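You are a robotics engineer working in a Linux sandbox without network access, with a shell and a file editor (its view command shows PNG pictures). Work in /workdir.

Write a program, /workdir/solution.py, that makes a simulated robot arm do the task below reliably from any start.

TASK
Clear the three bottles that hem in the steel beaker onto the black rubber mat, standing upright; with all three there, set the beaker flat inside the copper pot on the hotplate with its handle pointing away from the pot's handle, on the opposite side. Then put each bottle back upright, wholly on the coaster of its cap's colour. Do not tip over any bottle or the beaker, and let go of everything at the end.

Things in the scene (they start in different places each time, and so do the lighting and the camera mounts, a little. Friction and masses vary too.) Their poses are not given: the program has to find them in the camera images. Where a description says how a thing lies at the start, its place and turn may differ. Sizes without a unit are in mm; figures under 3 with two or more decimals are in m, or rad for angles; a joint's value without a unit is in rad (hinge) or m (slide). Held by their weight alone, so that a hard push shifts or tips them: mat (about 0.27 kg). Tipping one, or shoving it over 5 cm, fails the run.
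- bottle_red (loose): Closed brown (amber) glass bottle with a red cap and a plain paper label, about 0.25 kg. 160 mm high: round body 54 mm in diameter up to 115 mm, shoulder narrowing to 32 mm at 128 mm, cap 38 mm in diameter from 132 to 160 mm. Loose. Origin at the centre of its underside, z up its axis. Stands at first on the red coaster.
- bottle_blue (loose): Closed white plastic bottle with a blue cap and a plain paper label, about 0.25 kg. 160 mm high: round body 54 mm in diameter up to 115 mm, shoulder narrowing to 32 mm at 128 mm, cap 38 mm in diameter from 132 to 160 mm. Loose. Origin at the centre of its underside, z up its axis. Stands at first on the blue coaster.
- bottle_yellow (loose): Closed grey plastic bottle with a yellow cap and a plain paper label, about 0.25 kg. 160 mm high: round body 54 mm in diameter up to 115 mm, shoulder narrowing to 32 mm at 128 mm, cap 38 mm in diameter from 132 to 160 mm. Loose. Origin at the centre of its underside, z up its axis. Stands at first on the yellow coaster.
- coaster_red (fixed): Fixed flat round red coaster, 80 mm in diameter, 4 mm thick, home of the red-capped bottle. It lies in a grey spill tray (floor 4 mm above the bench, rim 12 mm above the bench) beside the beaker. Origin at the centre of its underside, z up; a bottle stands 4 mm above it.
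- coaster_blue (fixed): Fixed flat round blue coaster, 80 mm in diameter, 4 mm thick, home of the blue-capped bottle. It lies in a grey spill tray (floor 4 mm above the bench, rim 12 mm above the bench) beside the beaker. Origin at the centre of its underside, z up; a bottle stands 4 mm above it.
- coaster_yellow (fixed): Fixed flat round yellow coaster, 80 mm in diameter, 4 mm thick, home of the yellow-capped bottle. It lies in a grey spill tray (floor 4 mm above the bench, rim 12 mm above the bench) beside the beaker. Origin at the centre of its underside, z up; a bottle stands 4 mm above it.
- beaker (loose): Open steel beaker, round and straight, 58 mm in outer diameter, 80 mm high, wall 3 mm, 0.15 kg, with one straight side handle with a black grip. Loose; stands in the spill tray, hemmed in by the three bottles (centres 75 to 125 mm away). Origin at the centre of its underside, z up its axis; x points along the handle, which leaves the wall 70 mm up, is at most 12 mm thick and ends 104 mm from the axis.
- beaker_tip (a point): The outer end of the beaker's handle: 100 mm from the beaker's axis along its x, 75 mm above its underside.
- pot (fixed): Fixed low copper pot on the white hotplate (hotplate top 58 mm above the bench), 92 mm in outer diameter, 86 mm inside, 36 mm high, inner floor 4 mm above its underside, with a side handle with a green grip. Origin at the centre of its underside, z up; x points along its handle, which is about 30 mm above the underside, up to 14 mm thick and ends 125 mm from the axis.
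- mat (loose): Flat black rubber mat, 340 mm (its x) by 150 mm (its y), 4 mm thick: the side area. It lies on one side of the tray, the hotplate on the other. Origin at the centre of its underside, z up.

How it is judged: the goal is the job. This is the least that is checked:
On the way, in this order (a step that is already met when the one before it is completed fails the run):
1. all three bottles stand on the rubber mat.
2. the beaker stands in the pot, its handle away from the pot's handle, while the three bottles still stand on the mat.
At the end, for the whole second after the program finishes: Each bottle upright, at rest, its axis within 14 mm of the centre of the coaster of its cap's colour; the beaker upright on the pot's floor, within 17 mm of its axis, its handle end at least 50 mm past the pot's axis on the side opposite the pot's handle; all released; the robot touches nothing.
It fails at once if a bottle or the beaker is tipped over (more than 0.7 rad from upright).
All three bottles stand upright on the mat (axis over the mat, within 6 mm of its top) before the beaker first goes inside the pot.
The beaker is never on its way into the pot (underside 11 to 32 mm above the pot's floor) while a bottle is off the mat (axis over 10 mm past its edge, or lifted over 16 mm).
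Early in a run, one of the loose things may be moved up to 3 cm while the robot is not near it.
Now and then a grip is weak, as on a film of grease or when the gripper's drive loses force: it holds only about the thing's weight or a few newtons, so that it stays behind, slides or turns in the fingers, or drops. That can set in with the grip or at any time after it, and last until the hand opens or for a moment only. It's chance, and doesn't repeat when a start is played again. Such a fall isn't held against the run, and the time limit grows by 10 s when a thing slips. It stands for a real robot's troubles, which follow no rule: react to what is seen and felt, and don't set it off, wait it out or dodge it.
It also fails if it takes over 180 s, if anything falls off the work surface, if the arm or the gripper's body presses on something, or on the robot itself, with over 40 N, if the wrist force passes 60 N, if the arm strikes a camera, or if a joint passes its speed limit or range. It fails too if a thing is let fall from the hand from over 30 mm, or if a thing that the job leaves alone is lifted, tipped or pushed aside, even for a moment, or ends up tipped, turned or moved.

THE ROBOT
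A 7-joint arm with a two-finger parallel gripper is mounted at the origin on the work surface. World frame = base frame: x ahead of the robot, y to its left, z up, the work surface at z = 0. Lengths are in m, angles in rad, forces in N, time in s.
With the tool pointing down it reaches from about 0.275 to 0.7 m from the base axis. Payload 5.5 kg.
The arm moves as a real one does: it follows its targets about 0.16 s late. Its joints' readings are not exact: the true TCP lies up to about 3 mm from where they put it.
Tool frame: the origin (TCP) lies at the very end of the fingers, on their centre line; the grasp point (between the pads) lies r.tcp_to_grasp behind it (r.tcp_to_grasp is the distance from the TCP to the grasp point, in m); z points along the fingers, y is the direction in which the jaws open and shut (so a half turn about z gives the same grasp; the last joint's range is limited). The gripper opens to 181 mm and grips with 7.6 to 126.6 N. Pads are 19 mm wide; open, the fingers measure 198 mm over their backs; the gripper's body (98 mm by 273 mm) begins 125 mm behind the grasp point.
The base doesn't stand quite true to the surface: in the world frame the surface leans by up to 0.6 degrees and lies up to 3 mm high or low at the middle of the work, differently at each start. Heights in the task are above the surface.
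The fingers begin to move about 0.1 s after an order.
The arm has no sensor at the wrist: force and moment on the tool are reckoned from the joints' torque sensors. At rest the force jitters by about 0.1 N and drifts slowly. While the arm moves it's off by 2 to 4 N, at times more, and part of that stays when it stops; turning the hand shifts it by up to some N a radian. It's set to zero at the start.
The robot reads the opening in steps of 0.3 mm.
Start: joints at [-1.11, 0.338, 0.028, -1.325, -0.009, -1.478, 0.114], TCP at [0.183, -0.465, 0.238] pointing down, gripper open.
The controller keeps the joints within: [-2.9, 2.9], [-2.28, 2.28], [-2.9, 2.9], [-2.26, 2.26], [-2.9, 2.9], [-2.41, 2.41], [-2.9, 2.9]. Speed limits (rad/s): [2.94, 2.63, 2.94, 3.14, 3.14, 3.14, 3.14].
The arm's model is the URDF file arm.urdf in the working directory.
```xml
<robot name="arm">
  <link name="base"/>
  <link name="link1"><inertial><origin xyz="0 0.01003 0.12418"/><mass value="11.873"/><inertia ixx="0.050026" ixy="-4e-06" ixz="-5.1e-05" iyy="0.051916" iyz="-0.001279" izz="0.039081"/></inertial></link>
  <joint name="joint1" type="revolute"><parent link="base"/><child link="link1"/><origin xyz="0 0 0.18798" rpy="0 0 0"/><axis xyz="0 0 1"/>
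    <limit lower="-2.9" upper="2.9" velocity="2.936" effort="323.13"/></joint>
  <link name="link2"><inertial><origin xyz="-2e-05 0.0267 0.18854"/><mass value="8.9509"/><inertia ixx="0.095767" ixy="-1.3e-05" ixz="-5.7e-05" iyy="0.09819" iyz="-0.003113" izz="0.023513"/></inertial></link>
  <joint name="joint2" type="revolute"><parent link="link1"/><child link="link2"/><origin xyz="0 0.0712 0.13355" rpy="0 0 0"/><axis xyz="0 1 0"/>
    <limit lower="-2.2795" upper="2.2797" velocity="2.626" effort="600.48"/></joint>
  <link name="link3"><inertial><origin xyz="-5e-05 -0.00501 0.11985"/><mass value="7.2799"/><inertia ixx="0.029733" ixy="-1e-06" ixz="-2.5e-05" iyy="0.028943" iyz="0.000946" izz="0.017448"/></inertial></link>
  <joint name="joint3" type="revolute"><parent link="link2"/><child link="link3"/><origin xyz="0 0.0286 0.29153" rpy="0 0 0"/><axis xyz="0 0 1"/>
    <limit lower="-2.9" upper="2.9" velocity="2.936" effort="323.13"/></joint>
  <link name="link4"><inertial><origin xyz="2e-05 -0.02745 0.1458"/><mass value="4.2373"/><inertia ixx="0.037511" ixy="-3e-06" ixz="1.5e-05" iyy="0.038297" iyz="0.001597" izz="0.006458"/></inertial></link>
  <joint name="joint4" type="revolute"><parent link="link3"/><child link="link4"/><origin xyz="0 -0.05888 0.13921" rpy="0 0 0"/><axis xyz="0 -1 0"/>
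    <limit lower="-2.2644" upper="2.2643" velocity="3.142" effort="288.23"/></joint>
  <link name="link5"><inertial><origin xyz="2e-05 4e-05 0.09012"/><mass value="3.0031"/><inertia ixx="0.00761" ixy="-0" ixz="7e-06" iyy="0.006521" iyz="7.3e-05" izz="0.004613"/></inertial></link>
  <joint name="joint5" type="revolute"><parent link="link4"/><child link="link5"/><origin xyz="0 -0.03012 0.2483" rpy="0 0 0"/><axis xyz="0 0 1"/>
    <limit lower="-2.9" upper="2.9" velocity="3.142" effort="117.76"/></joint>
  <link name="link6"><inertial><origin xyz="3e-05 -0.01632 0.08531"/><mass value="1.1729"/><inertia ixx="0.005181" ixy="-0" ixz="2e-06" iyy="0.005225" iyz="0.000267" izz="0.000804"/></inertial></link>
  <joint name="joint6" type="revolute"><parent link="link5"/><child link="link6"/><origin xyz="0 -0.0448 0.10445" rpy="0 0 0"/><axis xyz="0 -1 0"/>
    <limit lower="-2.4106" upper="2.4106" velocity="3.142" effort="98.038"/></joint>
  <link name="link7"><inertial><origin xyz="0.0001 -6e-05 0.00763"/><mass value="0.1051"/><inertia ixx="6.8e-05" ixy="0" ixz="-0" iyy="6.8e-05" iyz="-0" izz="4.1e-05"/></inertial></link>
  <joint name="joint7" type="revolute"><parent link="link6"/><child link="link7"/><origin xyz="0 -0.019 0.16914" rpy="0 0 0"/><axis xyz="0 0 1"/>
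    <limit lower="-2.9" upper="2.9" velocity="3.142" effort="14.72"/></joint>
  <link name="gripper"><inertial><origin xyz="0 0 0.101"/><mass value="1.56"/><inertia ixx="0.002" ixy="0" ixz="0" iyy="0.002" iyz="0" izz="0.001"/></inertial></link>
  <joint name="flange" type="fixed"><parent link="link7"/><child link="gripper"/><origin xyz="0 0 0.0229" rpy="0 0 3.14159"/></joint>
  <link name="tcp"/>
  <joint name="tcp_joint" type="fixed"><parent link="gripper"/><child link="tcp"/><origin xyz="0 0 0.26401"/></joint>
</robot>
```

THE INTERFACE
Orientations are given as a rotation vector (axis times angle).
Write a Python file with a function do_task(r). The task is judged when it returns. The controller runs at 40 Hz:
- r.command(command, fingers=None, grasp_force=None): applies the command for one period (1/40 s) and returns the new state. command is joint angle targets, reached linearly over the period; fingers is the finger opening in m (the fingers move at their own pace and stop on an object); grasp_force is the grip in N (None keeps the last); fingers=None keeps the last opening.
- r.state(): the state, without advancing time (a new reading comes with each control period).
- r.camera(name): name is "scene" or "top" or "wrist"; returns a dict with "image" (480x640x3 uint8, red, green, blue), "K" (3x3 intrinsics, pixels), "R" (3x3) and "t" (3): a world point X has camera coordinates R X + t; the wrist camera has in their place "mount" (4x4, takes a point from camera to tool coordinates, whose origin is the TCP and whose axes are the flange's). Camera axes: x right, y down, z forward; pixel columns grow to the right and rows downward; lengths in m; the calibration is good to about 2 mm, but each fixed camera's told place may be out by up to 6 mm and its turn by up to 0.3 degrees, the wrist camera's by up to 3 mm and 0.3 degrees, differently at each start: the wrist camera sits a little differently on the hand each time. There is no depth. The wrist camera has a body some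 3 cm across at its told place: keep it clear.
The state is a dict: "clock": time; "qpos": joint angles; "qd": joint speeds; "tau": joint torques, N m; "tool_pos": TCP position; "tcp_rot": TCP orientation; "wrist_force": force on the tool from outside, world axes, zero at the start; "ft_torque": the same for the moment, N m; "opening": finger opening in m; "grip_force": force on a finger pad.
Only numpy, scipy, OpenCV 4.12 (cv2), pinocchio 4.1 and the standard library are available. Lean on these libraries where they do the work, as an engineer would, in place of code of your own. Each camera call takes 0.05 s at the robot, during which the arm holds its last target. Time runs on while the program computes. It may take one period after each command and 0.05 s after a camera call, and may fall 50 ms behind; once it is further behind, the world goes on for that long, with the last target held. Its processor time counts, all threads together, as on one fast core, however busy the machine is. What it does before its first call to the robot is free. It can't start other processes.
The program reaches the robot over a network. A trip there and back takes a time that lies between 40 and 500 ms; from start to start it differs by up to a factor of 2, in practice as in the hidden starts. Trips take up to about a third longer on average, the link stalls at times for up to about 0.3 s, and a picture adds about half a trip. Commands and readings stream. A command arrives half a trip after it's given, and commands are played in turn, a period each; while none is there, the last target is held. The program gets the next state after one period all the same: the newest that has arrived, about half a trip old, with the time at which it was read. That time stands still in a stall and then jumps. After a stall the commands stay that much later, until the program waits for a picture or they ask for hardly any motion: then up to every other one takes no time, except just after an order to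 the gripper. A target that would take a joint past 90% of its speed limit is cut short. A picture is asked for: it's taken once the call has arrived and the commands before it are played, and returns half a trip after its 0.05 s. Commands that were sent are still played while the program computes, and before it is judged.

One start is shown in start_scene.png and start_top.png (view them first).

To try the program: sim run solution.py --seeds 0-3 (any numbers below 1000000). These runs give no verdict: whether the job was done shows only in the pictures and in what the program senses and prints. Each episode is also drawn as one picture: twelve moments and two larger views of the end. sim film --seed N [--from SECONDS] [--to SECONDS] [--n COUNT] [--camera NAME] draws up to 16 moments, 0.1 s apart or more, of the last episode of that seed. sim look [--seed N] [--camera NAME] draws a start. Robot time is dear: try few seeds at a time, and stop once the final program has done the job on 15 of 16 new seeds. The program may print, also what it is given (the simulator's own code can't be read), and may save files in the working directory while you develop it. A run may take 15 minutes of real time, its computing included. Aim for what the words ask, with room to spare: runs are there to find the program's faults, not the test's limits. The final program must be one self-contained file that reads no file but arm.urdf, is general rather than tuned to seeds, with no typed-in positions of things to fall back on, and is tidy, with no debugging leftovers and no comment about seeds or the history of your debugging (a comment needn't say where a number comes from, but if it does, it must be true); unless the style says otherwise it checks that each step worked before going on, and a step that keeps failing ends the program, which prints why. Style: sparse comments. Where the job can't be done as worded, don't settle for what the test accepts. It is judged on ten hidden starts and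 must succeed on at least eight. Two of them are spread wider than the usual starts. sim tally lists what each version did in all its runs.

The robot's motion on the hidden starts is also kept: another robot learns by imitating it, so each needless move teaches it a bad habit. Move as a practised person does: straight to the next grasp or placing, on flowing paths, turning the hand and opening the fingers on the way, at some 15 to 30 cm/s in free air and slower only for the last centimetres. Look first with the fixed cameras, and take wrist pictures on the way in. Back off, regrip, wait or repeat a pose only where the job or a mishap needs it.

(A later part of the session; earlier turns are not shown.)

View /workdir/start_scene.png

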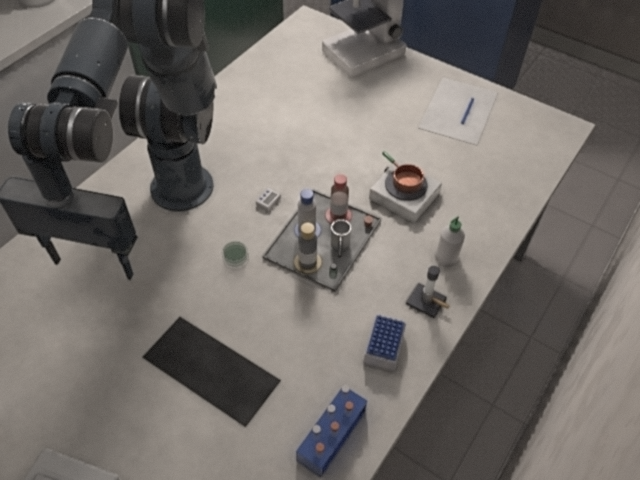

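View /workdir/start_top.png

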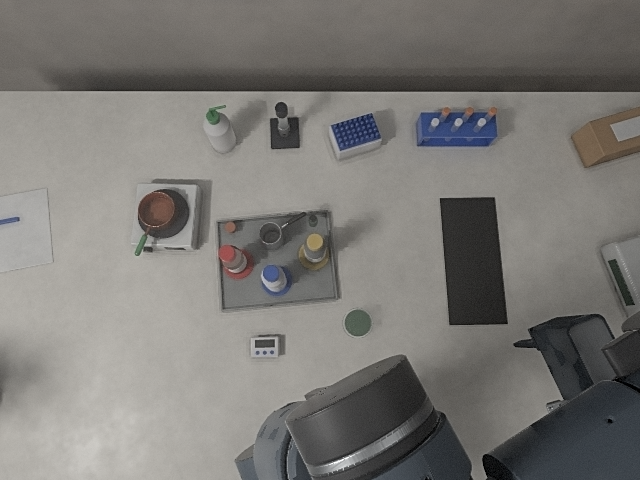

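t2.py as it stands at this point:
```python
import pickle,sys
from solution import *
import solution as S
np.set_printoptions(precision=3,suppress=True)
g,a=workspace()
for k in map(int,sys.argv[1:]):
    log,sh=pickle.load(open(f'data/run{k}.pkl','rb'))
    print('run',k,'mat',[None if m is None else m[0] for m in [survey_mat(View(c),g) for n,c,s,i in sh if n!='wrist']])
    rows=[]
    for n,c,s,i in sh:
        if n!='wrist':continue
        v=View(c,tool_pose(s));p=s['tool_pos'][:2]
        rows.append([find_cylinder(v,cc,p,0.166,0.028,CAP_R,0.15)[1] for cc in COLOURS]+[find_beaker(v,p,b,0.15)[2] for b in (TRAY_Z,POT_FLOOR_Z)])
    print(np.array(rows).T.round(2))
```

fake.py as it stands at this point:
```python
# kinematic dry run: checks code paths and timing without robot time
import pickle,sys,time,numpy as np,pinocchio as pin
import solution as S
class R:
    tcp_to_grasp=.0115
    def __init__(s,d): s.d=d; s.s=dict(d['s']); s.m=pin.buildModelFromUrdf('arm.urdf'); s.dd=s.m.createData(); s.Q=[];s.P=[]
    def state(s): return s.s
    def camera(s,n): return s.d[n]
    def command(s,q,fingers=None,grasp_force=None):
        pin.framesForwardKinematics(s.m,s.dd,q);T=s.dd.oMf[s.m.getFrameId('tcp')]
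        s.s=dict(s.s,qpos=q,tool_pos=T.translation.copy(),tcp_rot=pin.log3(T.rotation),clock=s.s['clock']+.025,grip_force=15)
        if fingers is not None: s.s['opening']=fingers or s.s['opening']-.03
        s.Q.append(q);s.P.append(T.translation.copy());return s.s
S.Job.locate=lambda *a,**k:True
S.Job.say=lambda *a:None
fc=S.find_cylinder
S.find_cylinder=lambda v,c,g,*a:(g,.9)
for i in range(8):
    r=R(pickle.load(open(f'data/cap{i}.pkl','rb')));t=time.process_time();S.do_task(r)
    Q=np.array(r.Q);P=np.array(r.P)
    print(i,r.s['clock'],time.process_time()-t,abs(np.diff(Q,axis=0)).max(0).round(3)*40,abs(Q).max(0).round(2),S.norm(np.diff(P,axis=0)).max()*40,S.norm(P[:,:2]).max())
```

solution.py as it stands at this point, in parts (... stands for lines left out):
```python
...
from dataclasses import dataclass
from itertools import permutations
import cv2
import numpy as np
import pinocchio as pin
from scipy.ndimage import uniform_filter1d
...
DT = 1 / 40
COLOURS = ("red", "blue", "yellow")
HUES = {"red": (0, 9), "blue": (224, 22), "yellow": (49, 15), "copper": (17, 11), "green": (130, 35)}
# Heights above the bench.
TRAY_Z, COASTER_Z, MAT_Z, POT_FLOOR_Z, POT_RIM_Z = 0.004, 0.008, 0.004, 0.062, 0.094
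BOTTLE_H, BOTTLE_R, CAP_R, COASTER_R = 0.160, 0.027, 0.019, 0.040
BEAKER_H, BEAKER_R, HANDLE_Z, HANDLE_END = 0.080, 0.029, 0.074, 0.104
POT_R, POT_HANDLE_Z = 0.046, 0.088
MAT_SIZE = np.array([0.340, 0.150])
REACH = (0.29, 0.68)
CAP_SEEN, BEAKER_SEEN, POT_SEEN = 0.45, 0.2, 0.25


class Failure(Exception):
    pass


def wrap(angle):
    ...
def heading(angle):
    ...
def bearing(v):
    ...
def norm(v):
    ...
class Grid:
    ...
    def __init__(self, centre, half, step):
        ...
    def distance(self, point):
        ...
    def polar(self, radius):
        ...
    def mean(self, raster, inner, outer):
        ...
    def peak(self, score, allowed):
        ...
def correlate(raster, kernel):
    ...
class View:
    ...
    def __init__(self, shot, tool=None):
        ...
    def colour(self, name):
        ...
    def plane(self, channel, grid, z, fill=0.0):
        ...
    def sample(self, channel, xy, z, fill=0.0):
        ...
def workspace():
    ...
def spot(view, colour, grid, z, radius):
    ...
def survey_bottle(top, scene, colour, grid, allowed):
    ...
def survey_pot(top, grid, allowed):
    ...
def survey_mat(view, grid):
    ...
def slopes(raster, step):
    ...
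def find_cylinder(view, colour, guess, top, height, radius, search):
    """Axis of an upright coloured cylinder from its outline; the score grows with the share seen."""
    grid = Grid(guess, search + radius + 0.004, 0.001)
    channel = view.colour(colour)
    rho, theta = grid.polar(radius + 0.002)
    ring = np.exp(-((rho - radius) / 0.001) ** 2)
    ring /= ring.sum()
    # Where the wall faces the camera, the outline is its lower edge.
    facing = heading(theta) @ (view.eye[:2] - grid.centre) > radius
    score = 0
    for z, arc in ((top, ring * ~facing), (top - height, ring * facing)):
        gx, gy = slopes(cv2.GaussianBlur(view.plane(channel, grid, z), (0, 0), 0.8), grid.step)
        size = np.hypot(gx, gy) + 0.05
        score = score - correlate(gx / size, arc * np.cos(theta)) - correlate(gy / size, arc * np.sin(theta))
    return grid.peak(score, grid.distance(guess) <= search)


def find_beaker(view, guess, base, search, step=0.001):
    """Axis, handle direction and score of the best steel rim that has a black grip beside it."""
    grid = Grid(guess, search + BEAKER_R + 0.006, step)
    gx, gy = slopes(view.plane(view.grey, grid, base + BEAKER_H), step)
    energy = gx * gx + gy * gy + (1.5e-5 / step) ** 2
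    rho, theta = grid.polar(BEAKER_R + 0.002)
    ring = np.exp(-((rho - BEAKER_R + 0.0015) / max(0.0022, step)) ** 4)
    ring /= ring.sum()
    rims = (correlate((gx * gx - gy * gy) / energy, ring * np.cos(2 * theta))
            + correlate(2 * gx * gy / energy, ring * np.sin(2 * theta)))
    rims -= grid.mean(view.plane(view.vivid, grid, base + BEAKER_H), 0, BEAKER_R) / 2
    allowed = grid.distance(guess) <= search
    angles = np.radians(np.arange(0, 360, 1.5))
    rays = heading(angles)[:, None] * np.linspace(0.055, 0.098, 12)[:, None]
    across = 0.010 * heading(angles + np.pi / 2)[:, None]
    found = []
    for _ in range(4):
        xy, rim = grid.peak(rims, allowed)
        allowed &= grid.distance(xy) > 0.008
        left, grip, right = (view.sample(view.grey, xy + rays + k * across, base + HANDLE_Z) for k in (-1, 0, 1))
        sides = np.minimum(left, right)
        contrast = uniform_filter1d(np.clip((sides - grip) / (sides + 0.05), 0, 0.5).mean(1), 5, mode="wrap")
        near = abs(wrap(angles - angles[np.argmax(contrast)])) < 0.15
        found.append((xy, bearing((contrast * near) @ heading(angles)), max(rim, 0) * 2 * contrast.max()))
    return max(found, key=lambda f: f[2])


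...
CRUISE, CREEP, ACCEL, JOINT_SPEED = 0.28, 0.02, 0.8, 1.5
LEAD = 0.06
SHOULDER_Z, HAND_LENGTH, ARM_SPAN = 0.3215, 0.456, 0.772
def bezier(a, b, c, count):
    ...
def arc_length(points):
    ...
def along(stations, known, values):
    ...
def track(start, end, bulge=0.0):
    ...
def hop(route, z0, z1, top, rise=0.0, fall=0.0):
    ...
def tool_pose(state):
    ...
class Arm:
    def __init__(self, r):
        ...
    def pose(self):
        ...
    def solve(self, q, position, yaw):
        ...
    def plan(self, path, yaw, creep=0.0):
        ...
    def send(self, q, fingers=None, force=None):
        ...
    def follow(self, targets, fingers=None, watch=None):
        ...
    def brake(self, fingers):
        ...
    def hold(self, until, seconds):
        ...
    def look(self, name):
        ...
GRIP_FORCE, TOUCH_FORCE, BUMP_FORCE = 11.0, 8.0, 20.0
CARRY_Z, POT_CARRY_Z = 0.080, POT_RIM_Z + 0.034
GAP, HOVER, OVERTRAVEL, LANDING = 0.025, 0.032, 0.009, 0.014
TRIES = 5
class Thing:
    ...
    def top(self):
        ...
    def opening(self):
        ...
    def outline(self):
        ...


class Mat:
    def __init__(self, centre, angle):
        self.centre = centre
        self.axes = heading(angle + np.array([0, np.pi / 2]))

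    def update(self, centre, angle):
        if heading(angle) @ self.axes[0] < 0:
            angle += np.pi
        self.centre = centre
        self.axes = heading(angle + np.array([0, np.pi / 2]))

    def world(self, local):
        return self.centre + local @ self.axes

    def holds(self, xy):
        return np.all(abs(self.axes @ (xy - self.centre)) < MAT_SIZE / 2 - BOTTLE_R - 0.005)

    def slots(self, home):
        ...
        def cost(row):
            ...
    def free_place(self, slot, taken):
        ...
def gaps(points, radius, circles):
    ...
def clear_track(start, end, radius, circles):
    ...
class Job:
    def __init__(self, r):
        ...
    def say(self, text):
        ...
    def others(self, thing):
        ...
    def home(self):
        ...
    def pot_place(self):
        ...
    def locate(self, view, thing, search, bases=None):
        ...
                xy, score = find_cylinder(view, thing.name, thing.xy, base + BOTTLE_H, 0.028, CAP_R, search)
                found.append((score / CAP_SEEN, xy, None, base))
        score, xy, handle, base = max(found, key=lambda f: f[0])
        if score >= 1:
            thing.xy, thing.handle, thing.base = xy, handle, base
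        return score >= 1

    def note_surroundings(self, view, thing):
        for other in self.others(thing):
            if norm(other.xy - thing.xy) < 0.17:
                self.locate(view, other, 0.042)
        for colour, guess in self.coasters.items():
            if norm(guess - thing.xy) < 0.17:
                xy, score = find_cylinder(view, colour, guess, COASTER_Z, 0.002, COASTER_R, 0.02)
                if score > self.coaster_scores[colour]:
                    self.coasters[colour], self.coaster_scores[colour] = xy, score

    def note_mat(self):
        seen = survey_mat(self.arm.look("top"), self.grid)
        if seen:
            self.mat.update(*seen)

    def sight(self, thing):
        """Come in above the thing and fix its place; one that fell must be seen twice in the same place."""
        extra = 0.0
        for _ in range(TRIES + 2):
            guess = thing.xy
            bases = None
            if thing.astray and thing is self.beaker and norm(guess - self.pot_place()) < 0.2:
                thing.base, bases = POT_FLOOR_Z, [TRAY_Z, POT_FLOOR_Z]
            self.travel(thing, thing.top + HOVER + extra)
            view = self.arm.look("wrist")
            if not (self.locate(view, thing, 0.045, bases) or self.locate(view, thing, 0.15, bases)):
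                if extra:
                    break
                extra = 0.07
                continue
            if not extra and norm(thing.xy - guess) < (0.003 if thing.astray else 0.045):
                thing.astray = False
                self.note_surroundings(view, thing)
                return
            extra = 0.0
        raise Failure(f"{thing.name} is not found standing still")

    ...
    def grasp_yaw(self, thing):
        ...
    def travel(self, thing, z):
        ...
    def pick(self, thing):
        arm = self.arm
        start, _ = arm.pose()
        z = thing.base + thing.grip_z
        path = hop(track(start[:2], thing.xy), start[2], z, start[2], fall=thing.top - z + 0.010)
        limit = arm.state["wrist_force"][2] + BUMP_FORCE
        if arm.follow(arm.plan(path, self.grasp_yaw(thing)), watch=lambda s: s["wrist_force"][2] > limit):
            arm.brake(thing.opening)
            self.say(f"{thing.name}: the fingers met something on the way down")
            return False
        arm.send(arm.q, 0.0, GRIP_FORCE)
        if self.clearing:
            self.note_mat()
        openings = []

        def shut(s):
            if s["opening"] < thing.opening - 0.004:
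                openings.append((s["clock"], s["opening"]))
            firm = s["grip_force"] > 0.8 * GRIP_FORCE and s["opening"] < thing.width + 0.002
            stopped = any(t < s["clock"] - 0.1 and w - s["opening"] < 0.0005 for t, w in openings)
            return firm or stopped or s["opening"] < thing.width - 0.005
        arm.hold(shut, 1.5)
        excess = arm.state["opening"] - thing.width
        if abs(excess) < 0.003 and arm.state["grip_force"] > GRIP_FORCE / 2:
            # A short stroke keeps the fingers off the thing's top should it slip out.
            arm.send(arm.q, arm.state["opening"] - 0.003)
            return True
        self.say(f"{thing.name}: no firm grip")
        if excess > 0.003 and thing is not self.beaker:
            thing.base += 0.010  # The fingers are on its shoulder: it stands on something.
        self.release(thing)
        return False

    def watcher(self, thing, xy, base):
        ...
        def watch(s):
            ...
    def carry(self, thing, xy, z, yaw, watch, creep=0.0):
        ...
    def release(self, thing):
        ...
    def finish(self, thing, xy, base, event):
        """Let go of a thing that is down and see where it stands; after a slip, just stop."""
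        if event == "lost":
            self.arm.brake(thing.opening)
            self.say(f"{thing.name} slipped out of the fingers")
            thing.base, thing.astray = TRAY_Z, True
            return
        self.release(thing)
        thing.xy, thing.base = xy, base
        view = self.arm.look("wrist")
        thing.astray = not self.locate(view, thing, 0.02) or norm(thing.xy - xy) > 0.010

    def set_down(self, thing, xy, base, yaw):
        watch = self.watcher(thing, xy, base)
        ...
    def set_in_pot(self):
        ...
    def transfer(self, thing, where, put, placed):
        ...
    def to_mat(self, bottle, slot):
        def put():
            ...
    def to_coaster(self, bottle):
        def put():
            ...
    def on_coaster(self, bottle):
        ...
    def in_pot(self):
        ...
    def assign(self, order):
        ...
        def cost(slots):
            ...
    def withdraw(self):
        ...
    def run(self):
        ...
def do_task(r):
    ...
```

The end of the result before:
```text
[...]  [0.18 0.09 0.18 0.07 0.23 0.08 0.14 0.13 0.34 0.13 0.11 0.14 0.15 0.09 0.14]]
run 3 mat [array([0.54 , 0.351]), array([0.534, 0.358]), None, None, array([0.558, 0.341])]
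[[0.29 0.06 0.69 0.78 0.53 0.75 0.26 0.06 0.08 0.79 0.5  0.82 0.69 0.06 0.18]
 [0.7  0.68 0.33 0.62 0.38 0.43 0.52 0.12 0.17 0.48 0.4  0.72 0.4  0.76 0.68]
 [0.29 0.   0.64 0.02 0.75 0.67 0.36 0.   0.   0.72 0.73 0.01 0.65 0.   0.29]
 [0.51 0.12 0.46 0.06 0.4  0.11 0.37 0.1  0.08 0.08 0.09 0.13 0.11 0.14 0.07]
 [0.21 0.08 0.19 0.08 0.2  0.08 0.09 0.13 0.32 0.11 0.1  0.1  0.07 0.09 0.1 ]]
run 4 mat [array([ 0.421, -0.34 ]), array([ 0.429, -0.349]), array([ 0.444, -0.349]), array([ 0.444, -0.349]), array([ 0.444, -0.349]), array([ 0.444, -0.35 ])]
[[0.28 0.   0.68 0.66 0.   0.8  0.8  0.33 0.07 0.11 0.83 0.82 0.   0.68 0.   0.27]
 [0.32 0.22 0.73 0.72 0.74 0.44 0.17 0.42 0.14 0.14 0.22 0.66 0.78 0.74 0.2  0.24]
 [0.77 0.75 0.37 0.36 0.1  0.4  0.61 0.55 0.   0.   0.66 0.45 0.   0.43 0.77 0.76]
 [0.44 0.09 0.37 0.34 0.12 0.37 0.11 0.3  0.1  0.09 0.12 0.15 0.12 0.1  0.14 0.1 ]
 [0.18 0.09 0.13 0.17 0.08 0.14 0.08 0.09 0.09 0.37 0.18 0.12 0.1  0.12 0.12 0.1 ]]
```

```bash
cd /workdir; python3 - <<'E'
import pickle
from solution import *
g,a=workspace();rows=[]
for k in (4,2,1,0):
    log,sh=pickle.load(open(f'data/run{k}.pkl','rb'))
    t=[c for n,c,s,i in sh if n=='top'];r=[]
    for c in (t[0],t[1],t[-1]):
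        im=c['image'][:,:,::-1].copy();v=View(c);m=survey_mat(v,g)
        if m:
            M=Mat(*m);P=M.world(np.array([[1,1],[1,-1],[-1,-1],[-1,1]])*MAT_SIZE/2);p=np.c_[P,np.full(4,.004),np.ones(4)]@v.projection.T
            cv2.polylines(im,[(p[:,:2]/p[:,2:]).round().astype(np.int32)],True,(0,0,255))
        r.append(im[100:400])
    rows.append(np.hstack(r))
cv2.imwrite('/tmp/m.png',np.vstack(rows))
E
```

View /tmp/m.png

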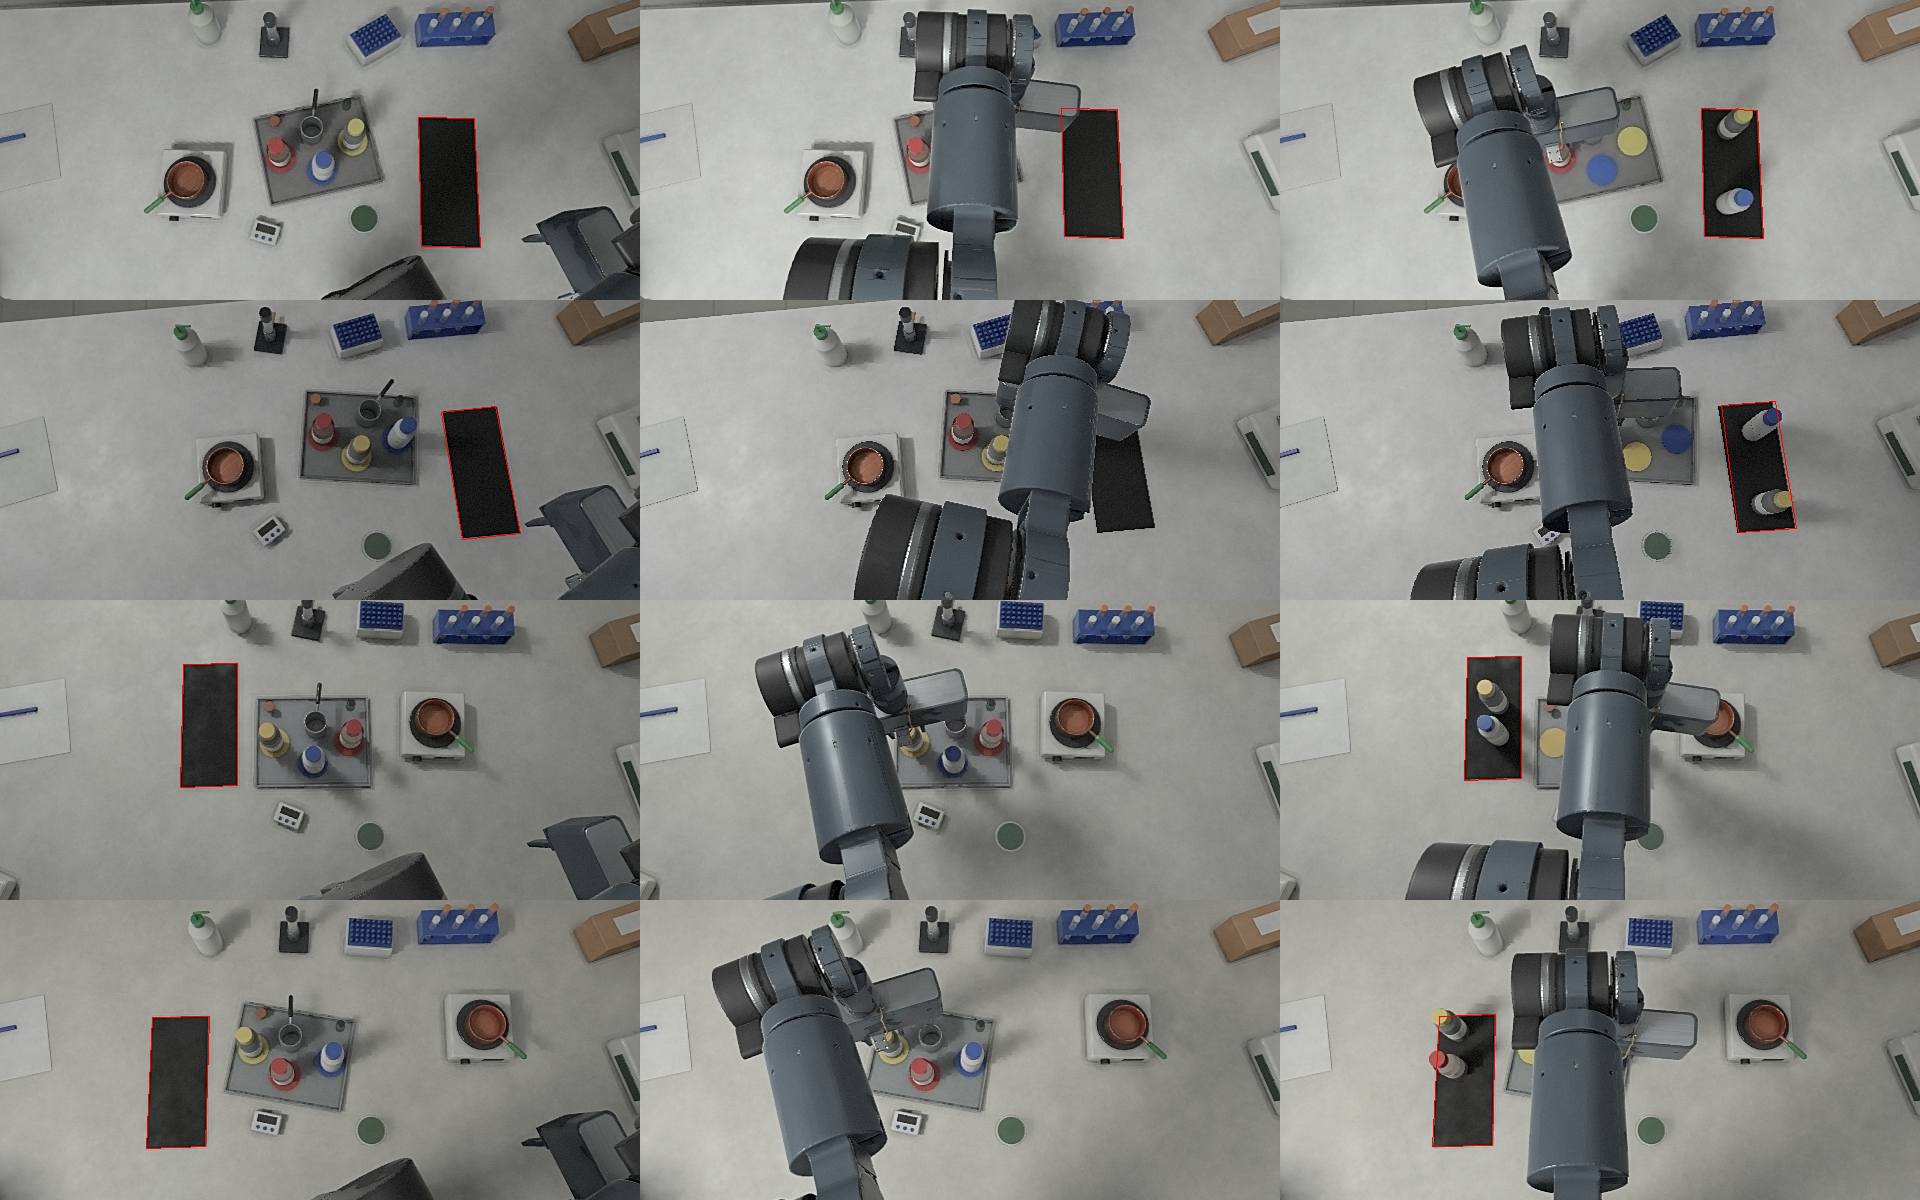

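```bash
cd /workdir; python3 - <<'E'
s=open('solution.py').read()
def rep(a,b):
    global s
    assert s.count(a)==1,a
    s=s.replace(a,b)
def between(a,b,new):
    global s
    i=s.index(a);j=s.index(b,i);s=s[:i]+new+s[j:]
between('    def update(self, centre','    def world(','''    def follow(self, view):
        """Shift the mat to where a wrist picture shows its edges; true if that fixed it both ways."""
        grey = view.grey.copy()
        for part in HAND_IN_PICTURE:
            grey[part] = np.nan
        shifts = np.arange(-0.044, 0.0441, 0.001)
        fixed = 0
        for k in (1, 0):
            length = MAT_SIZE[1 - k] / 2 - 0.010
            edge = self.centre + np.outer(np.arange(-length, length, 0.005), self.axes[1 - k])
            votes = 0
            for side in (-1, 1):
                deep, inside, outside = (
                    view.sample(grey, edge + (shifts + side * (MAT_SIZE[k] / 2 + d))[:, None, None] * self.axes[k],
                                MAT_Z, np.nan) for d in (-0.012, -0.003, 0.003))
                votes = votes + (np.maximum(deep, inside) < 0.55 * outside).sum(1)
            votes = uniform_filter1d(votes.astype(float), 5)
            if votes.max() >= 9:
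                self.centre = self.centre + shifts[np.argmax(votes)] * self.axes[k]
                fixed += 1
        return fixed == 2

''')
rep('''CAP_SEEN,''','''HAND_IN_PICTURE = (np.s_[345:], np.s_[262:, 180:460])
CAP_SEEN,''')
rep('''    ring /= ring.sum()
    # Where''','''    ring /= ring.sum()
    halo = (rho > radius + 0.002) & (rho < radius + 0.005)
    # Where''')
rep('''    rho, theta = grid.polar(radius + 0.002)
    ring = np.exp(-((rho - radius) / 0.001)''','''    rho, theta = grid.polar(radius + 0.004)
    ring = np.exp(-((rho - radius) / 0.001)''')
rep("grid = Grid(guess, search + radius + 0.004, 0.001)","grid = Grid(guess, search + radius + 0.006, 0.001)")
between('    for z, arc in ((top','    return grid.peak(score, grid.distance(guess) <= search)','''    for z, part in ((top, ~facing), (top - height, facing)):
        raster = cv2.GaussianBlur(view.plane(channel, grid, z), (0, 0), 0.8)
        gx, gy = slopes(raster, grid.step)
        size = np.hypot(gx, gy) + 0.05
        score -= correlate(gx / size, part * ring * np.cos(theta)) + correlate(gy / size, part * ring * np.sin(theta))
        score -= correlate(raster, 0.6 * part * halo / halo.sum())
''')
open('solution.py','w').write(s)
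E
cat > t3.py <<'E'
import pickle,sys
from solution import *
np.set_printoptions(precision=0,suppress=True,linewidth=200)
g,a=workspace()
for k in map(int,sys.argv[1:]):
    log,sh=pickle.load(open(f'data/run{k}.pkl','rb'))
    m=survey_mat(View(sh[0][1]),g);o=[]
    for n,c,s,i in sh:
        if n!='wrist':continue
        M=Mat(*m);ok=M.follow(View(c,tool_pose(s)));o.append(f"{(M.centre-m[0])*1e3}{'*' if ok else ''}")
    print(k,*o)
E
python3 t3.py 0 1 2 3 4; python3 -c "
import numpy as np,sys;np.set_printoptions(linewidth=200);sys.argv=['',0,1,2,3,4];exec(open('t2.py').read())" | grep -v run
```

```text
[[0.34 0.04 0.79 0.84 0.4  0.59 0.34 0.12 0.12 0.62 0.6  0.83 0.78 0.05 0.23]
 [0.26 0.12 0.69 0.16 0.78 0.82 0.3  0.19 0.3  0.8  0.8  0.15 0.69 0.15 0.25]
 [0.77 0.81 0.35 0.61 0.42 0.39 0.57 0.   0.   0.41 0.42 0.65 0.38 0.79 0.78]
 [0.57 0.09 0.64 0.11 0.65 0.11 0.56 0.18 0.2  0.12 0.1  0.09 0.15 0.2  0.13]
 [0.22 0.1  0.26 0.07 0.25 0.07 0.18 0.24 0.42 0.12 0.13 0.1  0.18 0.13 0.09]]
[[0.29 0.1  0.63 0.08 0.79 0.79 0.36 0.37 0.44 0.82 0.76 0.1  0.67 0.1  0.29]
 [0.3  0.2  0.67 0.7  0.48 0.78 0.29 0.21 0.19 0.79 0.4  0.71 0.7  0.19 0.27]
 [0.76 0.75 0.38 0.7  0.42 0.56 0.33 0.   0.   0.53 0.4  0.74 0.45 0.79 0.75]
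 [0.51 0.09 0.43 0.07 0.6  0.1  0.55 0.1  0.19 0.11 0.09 0.12 0.14 0.06 0.09]
 [0.18 0.11 0.18 0.11 0.21 0.12 0.12 0.26 0.54 0.1  0.1  0.16 0.1  0.12 0.07]]
[[0.27 0.   0.68 0.   0.8  0.77 0.26 0.06 0.05 0.81 0.78 0.   0.68 0.   0.29]
 [0.74 0.65 0.36 0.29 0.39 0.54 0.55 0.13 0.14 0.63 0.41 0.16 0.43 0.73 0.67]
 [0.29 0.   0.78 0.71 0.43 0.03 0.35 0.   0.02 0.22 0.36 0.8  0.78 0.   0.28]
 [0.66 0.12 0.57 0.08 0.57 0.13 0.51 0.09 0.11 0.1  0.1  0.13 0.15 0.12 0.13]
 [0.18 0.09 0.18 0.07 0.23 0.08 0.14 0.13 0.34 0.13 0.11 0.14 0.15 0.09 0.14]]
[[0.29 0.06 0.69 0.78 0.53 0.75 0.26 0.06 0.08 0.79 0.5  0.82 0.69 0.06 0.18]
 [0.7  0.68 0.33 0.62 0.38 0.43 0.52 0.12 0.17 0.48 0.4  0.72 0.4  0.76 0.68]
 [0.29 0.   0.64 0.02 0.75 0.67 0.36 0.   0.   0.72 0.73 0.01 0.65 0.   0.29]
 [0.51 0.12 0.46 0.06 0.4  0.11 0.37 0.1  0.08 0.08 0.09 0.13 0.11 0.14 0.07]
 [0.21 0.08 0.19 0.08 0.2  0.08 0.09 0.13 0.32 0.11 0.1  0.1  0.07 0.09 0.1 ]]
[[0.28 0.   0.68 0.66 0.   0.8  0.8  0.33 0.07 0.11 0.83 0.82 0.   0.68 0.   0.27]
 [0.32 0.22 0.73 0.72 0.74 0.44 0.17 0.42 0.14 0.14 0.22 0.66 0.78 0.74 0.2  0.24]
 [0.77 0.75 0.37 0.36 0.1  0.4  0.61 0.55 0.   0.   0.66 0.45 0.   0.43 0.77 0.76]
 [0.44 0.09 0.37 0.34 0.12 0.37 0.11 0.3  0.1  0.09 0.12 0.15 0.12 0.1  0.14 0.1 ]
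 [0.18 0.09 0.13 0.17 0.08 0.14 0.08 0.09 0.09 0.37 0.18 0.12 0.1  0.12 0.12 0.1 ]]
Traceback (most recent call last):
  File "<stdin>", line 32, in <module>
  File "<stdin>", line 4, in rep
AssertionError: CAP_SEEN,
Traceback (most recent call last):
  File "/workdir/t3.py", line 10, in <module>
    M=Mat(*m);ok=M.follow(View(c,tool_pose(s)));o.append(f"{(M.centre-m[0])*1e3}{'*' if ok else ''}")
                 ^^^^^^^^
AttributeError: 'Mat' object has no attribute 'follow'
```

```bash
cd /workdir; cat > ed.py <<'E'
s=open('solution.py').read()
def rep(a,b):
    global s
    assert s.count(a)==1,a
    s=s.replace(a,b)
def between(a,b,new):
    global s
    i=s.index(a);j=s.index(b,i);s=s[:i]+new+s[j:]
def save(): open('solution.py','w').write(s)
E
python3 - <<'E'
from ed import *
between('    def update(self, centre','    def world(','''    def follow(self, view):
        """Shift the mat to where a wrist picture shows its edges; true if that fixed it both ways."""
        grey = view.grey.copy()
        for part in HAND_IN_PICTURE:
            grey[part] = np.nan
        shifts = np.arange(-0.044, 0.0441, 0.001)
        fixed = 0
        for k in (1, 0):
            length = MAT_SIZE[1 - k] / 2 - 0.010
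            edge = self.centre + np.outer(np.arange(-length, length, 0.005), self.axes[1 - k])
            votes = 0
            for side in (-1, 1):
                deep, inside, outside = (
                    view.sample(grey, edge + (shifts + side * (MAT_SIZE[k] / 2 + d))[:, None, None] * self.axes[k],
                                MAT_Z, np.nan) for d in (-0.012, -0.003, 0.003))
                votes = votes + (np.maximum(deep, inside) < 0.55 * outside).sum(1)
            votes = uniform_filter1d(votes.astype(float), 5)
            if votes.max() >= 9:
                self.centre = self.centre + shifts[np.argmax(votes)] * self.axes[k]
                fixed += 1
        return fixed == 2

''')
rep('''CAP_SEEN, BEAKER''','''HAND_IN_PICTURE = (np.s_[345:], np.s_[262:, 180:460])
CAP_SEEN, BEAKER''')
rep('''    ring /= ring.sum()
    # Where''','''    ring /= ring.sum()
    halo = (rho > radius + 0.002) & (rho < radius + 0.005)
    # Where''')
rep('''    rho, theta = grid.polar(radius + 0.002)
    ring = np.exp(-((rho - radius) / 0.001)''','''    rho, theta = grid.polar(radius + 0.004)
    ring = np.exp(-((rho - radius) / 0.001)''')
rep("grid = Grid(guess, search + radius + 0.004, 0.001)","grid = Grid(guess, search + radius + 0.006, 0.001)")
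between('    for z, arc in ((top','    return grid.peak(score, grid.distance(guess) <= search)','''    for z, part in ((top, ~facing), (top - height, facing)):
        raster = cv2.GaussianBlur(view.plane(channel, grid, z), (0, 0), 0.8)
        gx, gy = slopes(raster, grid.step)
        size = np.hypot(gx, gy) + 0.05
        score -= correlate(gx / size, part * ring * np.cos(theta)) + correlate(gy / size, part * ring * np.sin(theta))
        score -= correlate(raster, 0.6 * part * halo / halo.sum())
''')
save()
E
python3 t3.py 0 1 2 3 4; python3 -c "
import numpy as np,sys;np.set_printoptions(linewidth=200);sys.argv=['',0,1,2,3,4];exec(open('t2.py').read().replace('(TRAY_Z,POT_FLOOR_Z)','()').replace('rows.append([','rows.append([find_cylinder(v,\"copper\",p,POT_RIM_Z,.036,POT_R,.022)[1]]+['))" | grep -v run
```

```text
0 [ -4. -18.]* [ -4. -17.]* [ -4. -20.]* [  0. -18.] [  0. -19.] [  0. -19.] [ -5. -19.]* [0. 0.] [0. 0.] [  0. -18.] [0. 0.] [ -2. -17.]* [  0. -19.] [ -5. -18.]* [ -4. -17.]*
1 [24. -4.]* [20. -3.]* [23. -6.]* [ 0. -4.] [ 0. -8.] [ 0. -4.] [ 0. -7.] [0. 0.] [0. 0.] [23. -2.]* [  1. -10.] [ 0. -3.] [22. -6.]* [22. -3.]* [23. -4.]*
2 [9. 8.]* [8. 7.]* [ 8. 10.]* [0. 6.] [ 0. 12.] [6. 7.]* [10. 11.]* [0. 0.] [0. 0.] [7. 5.]* [0. 0.] [10.  5.]* [ 9. 10.]* [9. 6.]* [ 8. 10.]*
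3 [25. -7.]* [21. -4.]* [23. -8.]* [ 0. -5.] [  0. -13.] [23. -5.]* [  0. -11.] [0. 0.] [0. 0.] [24. -5.]* [0. 0.] [23. -4.]* [22. -8.]* [23. -4.]* [23. -7.]*
4 [ 30. -18.]* [ 30. -18.]* [ -1. -15.] [ -1. -15.] [ -1. -18.] [0. 0.] [ 29. -19.]* [0. 0.] [0. 0.] [0. 0.] [ 31. -20.]* [0. 0.] [ -1. -18.] [ -1. -15.] [ 31. -20.]* [ 29. -16.]*
[[0.03 0.   0.07 0.1  0.   0.   0.   0.41 0.42 0.   0.   0.09 0.08 0.   0.07]
 [0.3  0.04 0.79 0.83 0.13 0.45 0.28 0.11 0.12 0.49 0.47 0.83 0.77 0.05 0.23]
 [0.22 0.09 0.6  0.12 0.78 0.81 0.29 0.13 0.13 0.8  0.8  0.1  0.6  0.09 0.22]
 [0.77 0.81 0.14 0.49 0.16 0.22 0.51 0.   0.   0.15 0.22 0.55 0.14 0.79 0.78]]
[[0.   0.   0.   0.   0.09 0.14 0.   0.43 0.39 0.13 0.1  0.   0.   0.   0.  ]
 [0.27 0.1  0.5  0.08 0.78 0.79 0.28 0.1  0.27 0.81 0.75 0.1  0.55 0.1  0.22]
 [0.24 0.15 0.67 0.7  0.41 0.77 0.18 0.12 0.11 0.79 0.35 0.71 0.7  0.13 0.22]
 [0.76 0.75 0.1  0.64 0.16 0.49 0.31 0.   0.   0.36 0.23 0.7  0.22 0.79 0.75]]
[[0.   0.   0.   0.   0.15 0.12 0.   0.4  0.42 0.14 0.15 0.   0.01 0.   0.  ]
 [0.24 0.   0.61 0.   0.79 0.77 0.25 0.06 0.05 0.8  0.78 0.   0.61 0.   0.25]
 [0.74 0.65 0.12 0.21 0.12 0.42 0.38 0.11 0.12 0.54 0.23 0.15 0.18 0.73 0.67]
 [0.28 0.   0.78 0.71 0.31 0.03 0.31 0.   0.02 0.22 0.31 0.8  0.78 0.   0.27]]
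[[0.04 0.   0.08 0.11 0.01 0.03 0.02 0.43 0.41 0.02 0.   0.12 0.12 0.   0.03]
 [0.28 0.06 0.69 0.78 0.36 0.72 0.18 0.06 0.07 0.77 0.47 0.82 0.69 0.06 0.18]
 [0.7  0.68 0.12 0.56 0.1  0.24 0.47 0.09 0.11 0.3  0.2  0.68 0.13 0.75 0.68]
 [0.26 0.   0.56 0.02 0.75 0.67 0.3  0.   0.   0.72 0.73 0.01 0.56 0.   0.26]]
[[0.   0.   0.   0.   0.   0.13 0.12 0.   0.49 0.42 0.12 0.14 0.   0.   0.   0.  ]
 [0.19 0.   0.59 0.57 0.   0.8  0.8  0.32 0.05 0.11 0.83 0.81 0.   0.59 0.   0.23]
 [0.27 0.12 0.73 0.72 0.74 0.2  0.11 0.34 0.1  0.11 0.21 0.61 0.78 0.74 0.09 0.13]
 [0.76 0.75 0.07 0.05 0.03 0.13 0.5  0.39 0.   0.   0.56 0.24 0.   0.16 0.77 0.76]]
```

```bash
cd /workdir; python3 - <<'E'
from ed import *
between('    def note_mat(self):','    def sight(','')
rep('''        if self.clearing:
            self.note_mat()
''','')
rep('''    def note_surroundings(self, view, thing):
''','''    def note_surroundings(self, view, thing):
        if self.clearing:
            self.mat.follow(view)
''')
rep('''norm(thing.xy - xy) > 0.010
''','''norm(thing.xy - xy) > 0.010
        if self.clearing:
            self.mat.follow(view)
''')
rep("its edges; true if that fixed it both ways.","its edges.")
rep("        fixed = 0\n","");rep("                fixed += 1\n        return fixed == 2\n","")
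rep("votes.max() >= 9","votes.max() >= 10")
rep("0.45, 0.2, 0.25","0.42, 0.2, 0.25")
save()
E
cat > devtail.py <<'E'

# ---- dev logging
import pickle, os, traceback
_do = do_task
_loc = Job.locate
def _locate(self, view, thing, search, bases=None):
    xy = thing.xy; ok = _loc(self, view, thing, search, bases)
    if search != 0.042 and (not ok or norm(thing.xy-xy) > 0.0035): self.say(f"    {thing.name} s={search} {ok} {np.round((thing.xy-xy)*1e3)} at {np.round(thing.xy,3)} base {thing.base}")
    return ok
Job.locate = _locate
class _Rec:
    def __init__(s, r): s.r=r; s.log=[]; s.shots=[]; s.n=None; s.grips=0; s.rng=np.random.default_rng(); s.fake=0; s.done=set()
    def state(s): return s.r.state()
    def command(s, q, fingers=None, grasp_force=None):
        f=fingers
        if fingers is not None:
            s.n=None; s.fake=0
            if 0.03<fingers<0.036 or 0.05<fingers<0.058:
                s.grips+=1; s.w=fingers
                if INJECT and s.grips%2==1: s.n=int(s.rng.integers(*INJECT))
        if s.n is not None:
            s.n-=1
            if s.n==0: f=s.w+0.008; print('    inject')
            if s.n<0 and s.r.state()['grip_force']<1: s.fake+=1
        st=s.r.command(q, fingers=f, grasp_force=grasp_force)
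        if s.fake>3: st=dict(st,opening=s.w)
        s.log.append((np.array(q),fingers,st)); return st
    def camera(s, n):
        c=s.r.camera(n); s.shots.append((n,c,s.r.state(),len(s.log))); return c
def do_task(r):
    rec=_Rec(r)
    try: _do(rec)
    except Exception: print(traceback.format_exc())
    k=0
    while True:
        try: f=open(f'data/run{k}.pkl','xb'); break
        except FileExistsError: k+=1
    pickle.dump((rec.log,rec.shots),f); f.close(); print('saved',k)
E
sed -i 's/fingers or s.s\[.opening.\]-.03/fingers or s.s["opening"]-.026/; s/^S.Job.say.*/S.Mat.follow=lambda *a:None;S.Job.say=lambda *a:None/; s/        if fingers is not None: s.s/        if fingers is not None and not (0<s.s["opening"]-fingers<.004): s.s/' fake.py; python3 fake.py
(cat solution.py devtail.py; echo 'INJECT=(22,85)') > dev.py
```

```text
done
0 47.099999999998396 0.45122445599999994 [0.72 0.84 0.   1.52 0.   0.76 1.2 ] [1.11 0.96 0.03 1.68 0.02 1.77 1.35] 0.2942155810121832 0.7060605981951031
done
1 45.07499999999851 0.3063804780000001 [0.72 0.8  0.   1.4  0.   0.72 1.56] [1.11 0.87 0.03 1.67 0.02 1.73 1.15] 0.2941957329960881 0.6818950265238314
done
2 47.974999999998346 0.32690326599999997 [0.76 0.48 0.   0.8  0.   0.68 1.48] [1.11 0.69 0.03 1.79 0.02 1.56 1.66] 0.2930751792276318 0.6256011450355323
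done
3 47.0582999999984 0.3102767089999998 [0.6  0.64 0.   1.12 0.   0.68 0.76] [1.11 0.86 0.03 1.54 0.02 1.72 1.49] 0.2930631039504942 0.6796619602480459
done
4 47.50829999999837 0.31084398 [0.72 0.76 0.   1.36 0.   0.72 1.44] [1.11 0.87 0.03 1.73 0.02 1.73 1.56] 0.293635472643036 0.6821152500875416
done
5 50.00829999999823 0.37054656200000036 [0.76 0.68 0.   1.24 0.   0.72 0.6 ] [1.11 0.92 0.03 1.76 0.02 1.73 0.33] 0.29388098469138974 0.6940346906286875
done
6 46.87499999999841 0.3208672240000001 [0.64 0.6  0.   1.08 0.   0.72 1.6 ] [1.11 0.91 0.03 1.64 0.02 1.72 1.59] 0.29287853636554523 0.6917717280813185
done
7 49.17499999999828 0.3217432439999999 [0.72 0.88 0.   1.56 0.   0.72 0.4 ] [1.11 0.94 0.03 1.78 0.02 1.79 0.54] 0.2932126939663853 0.6996002577453612
```

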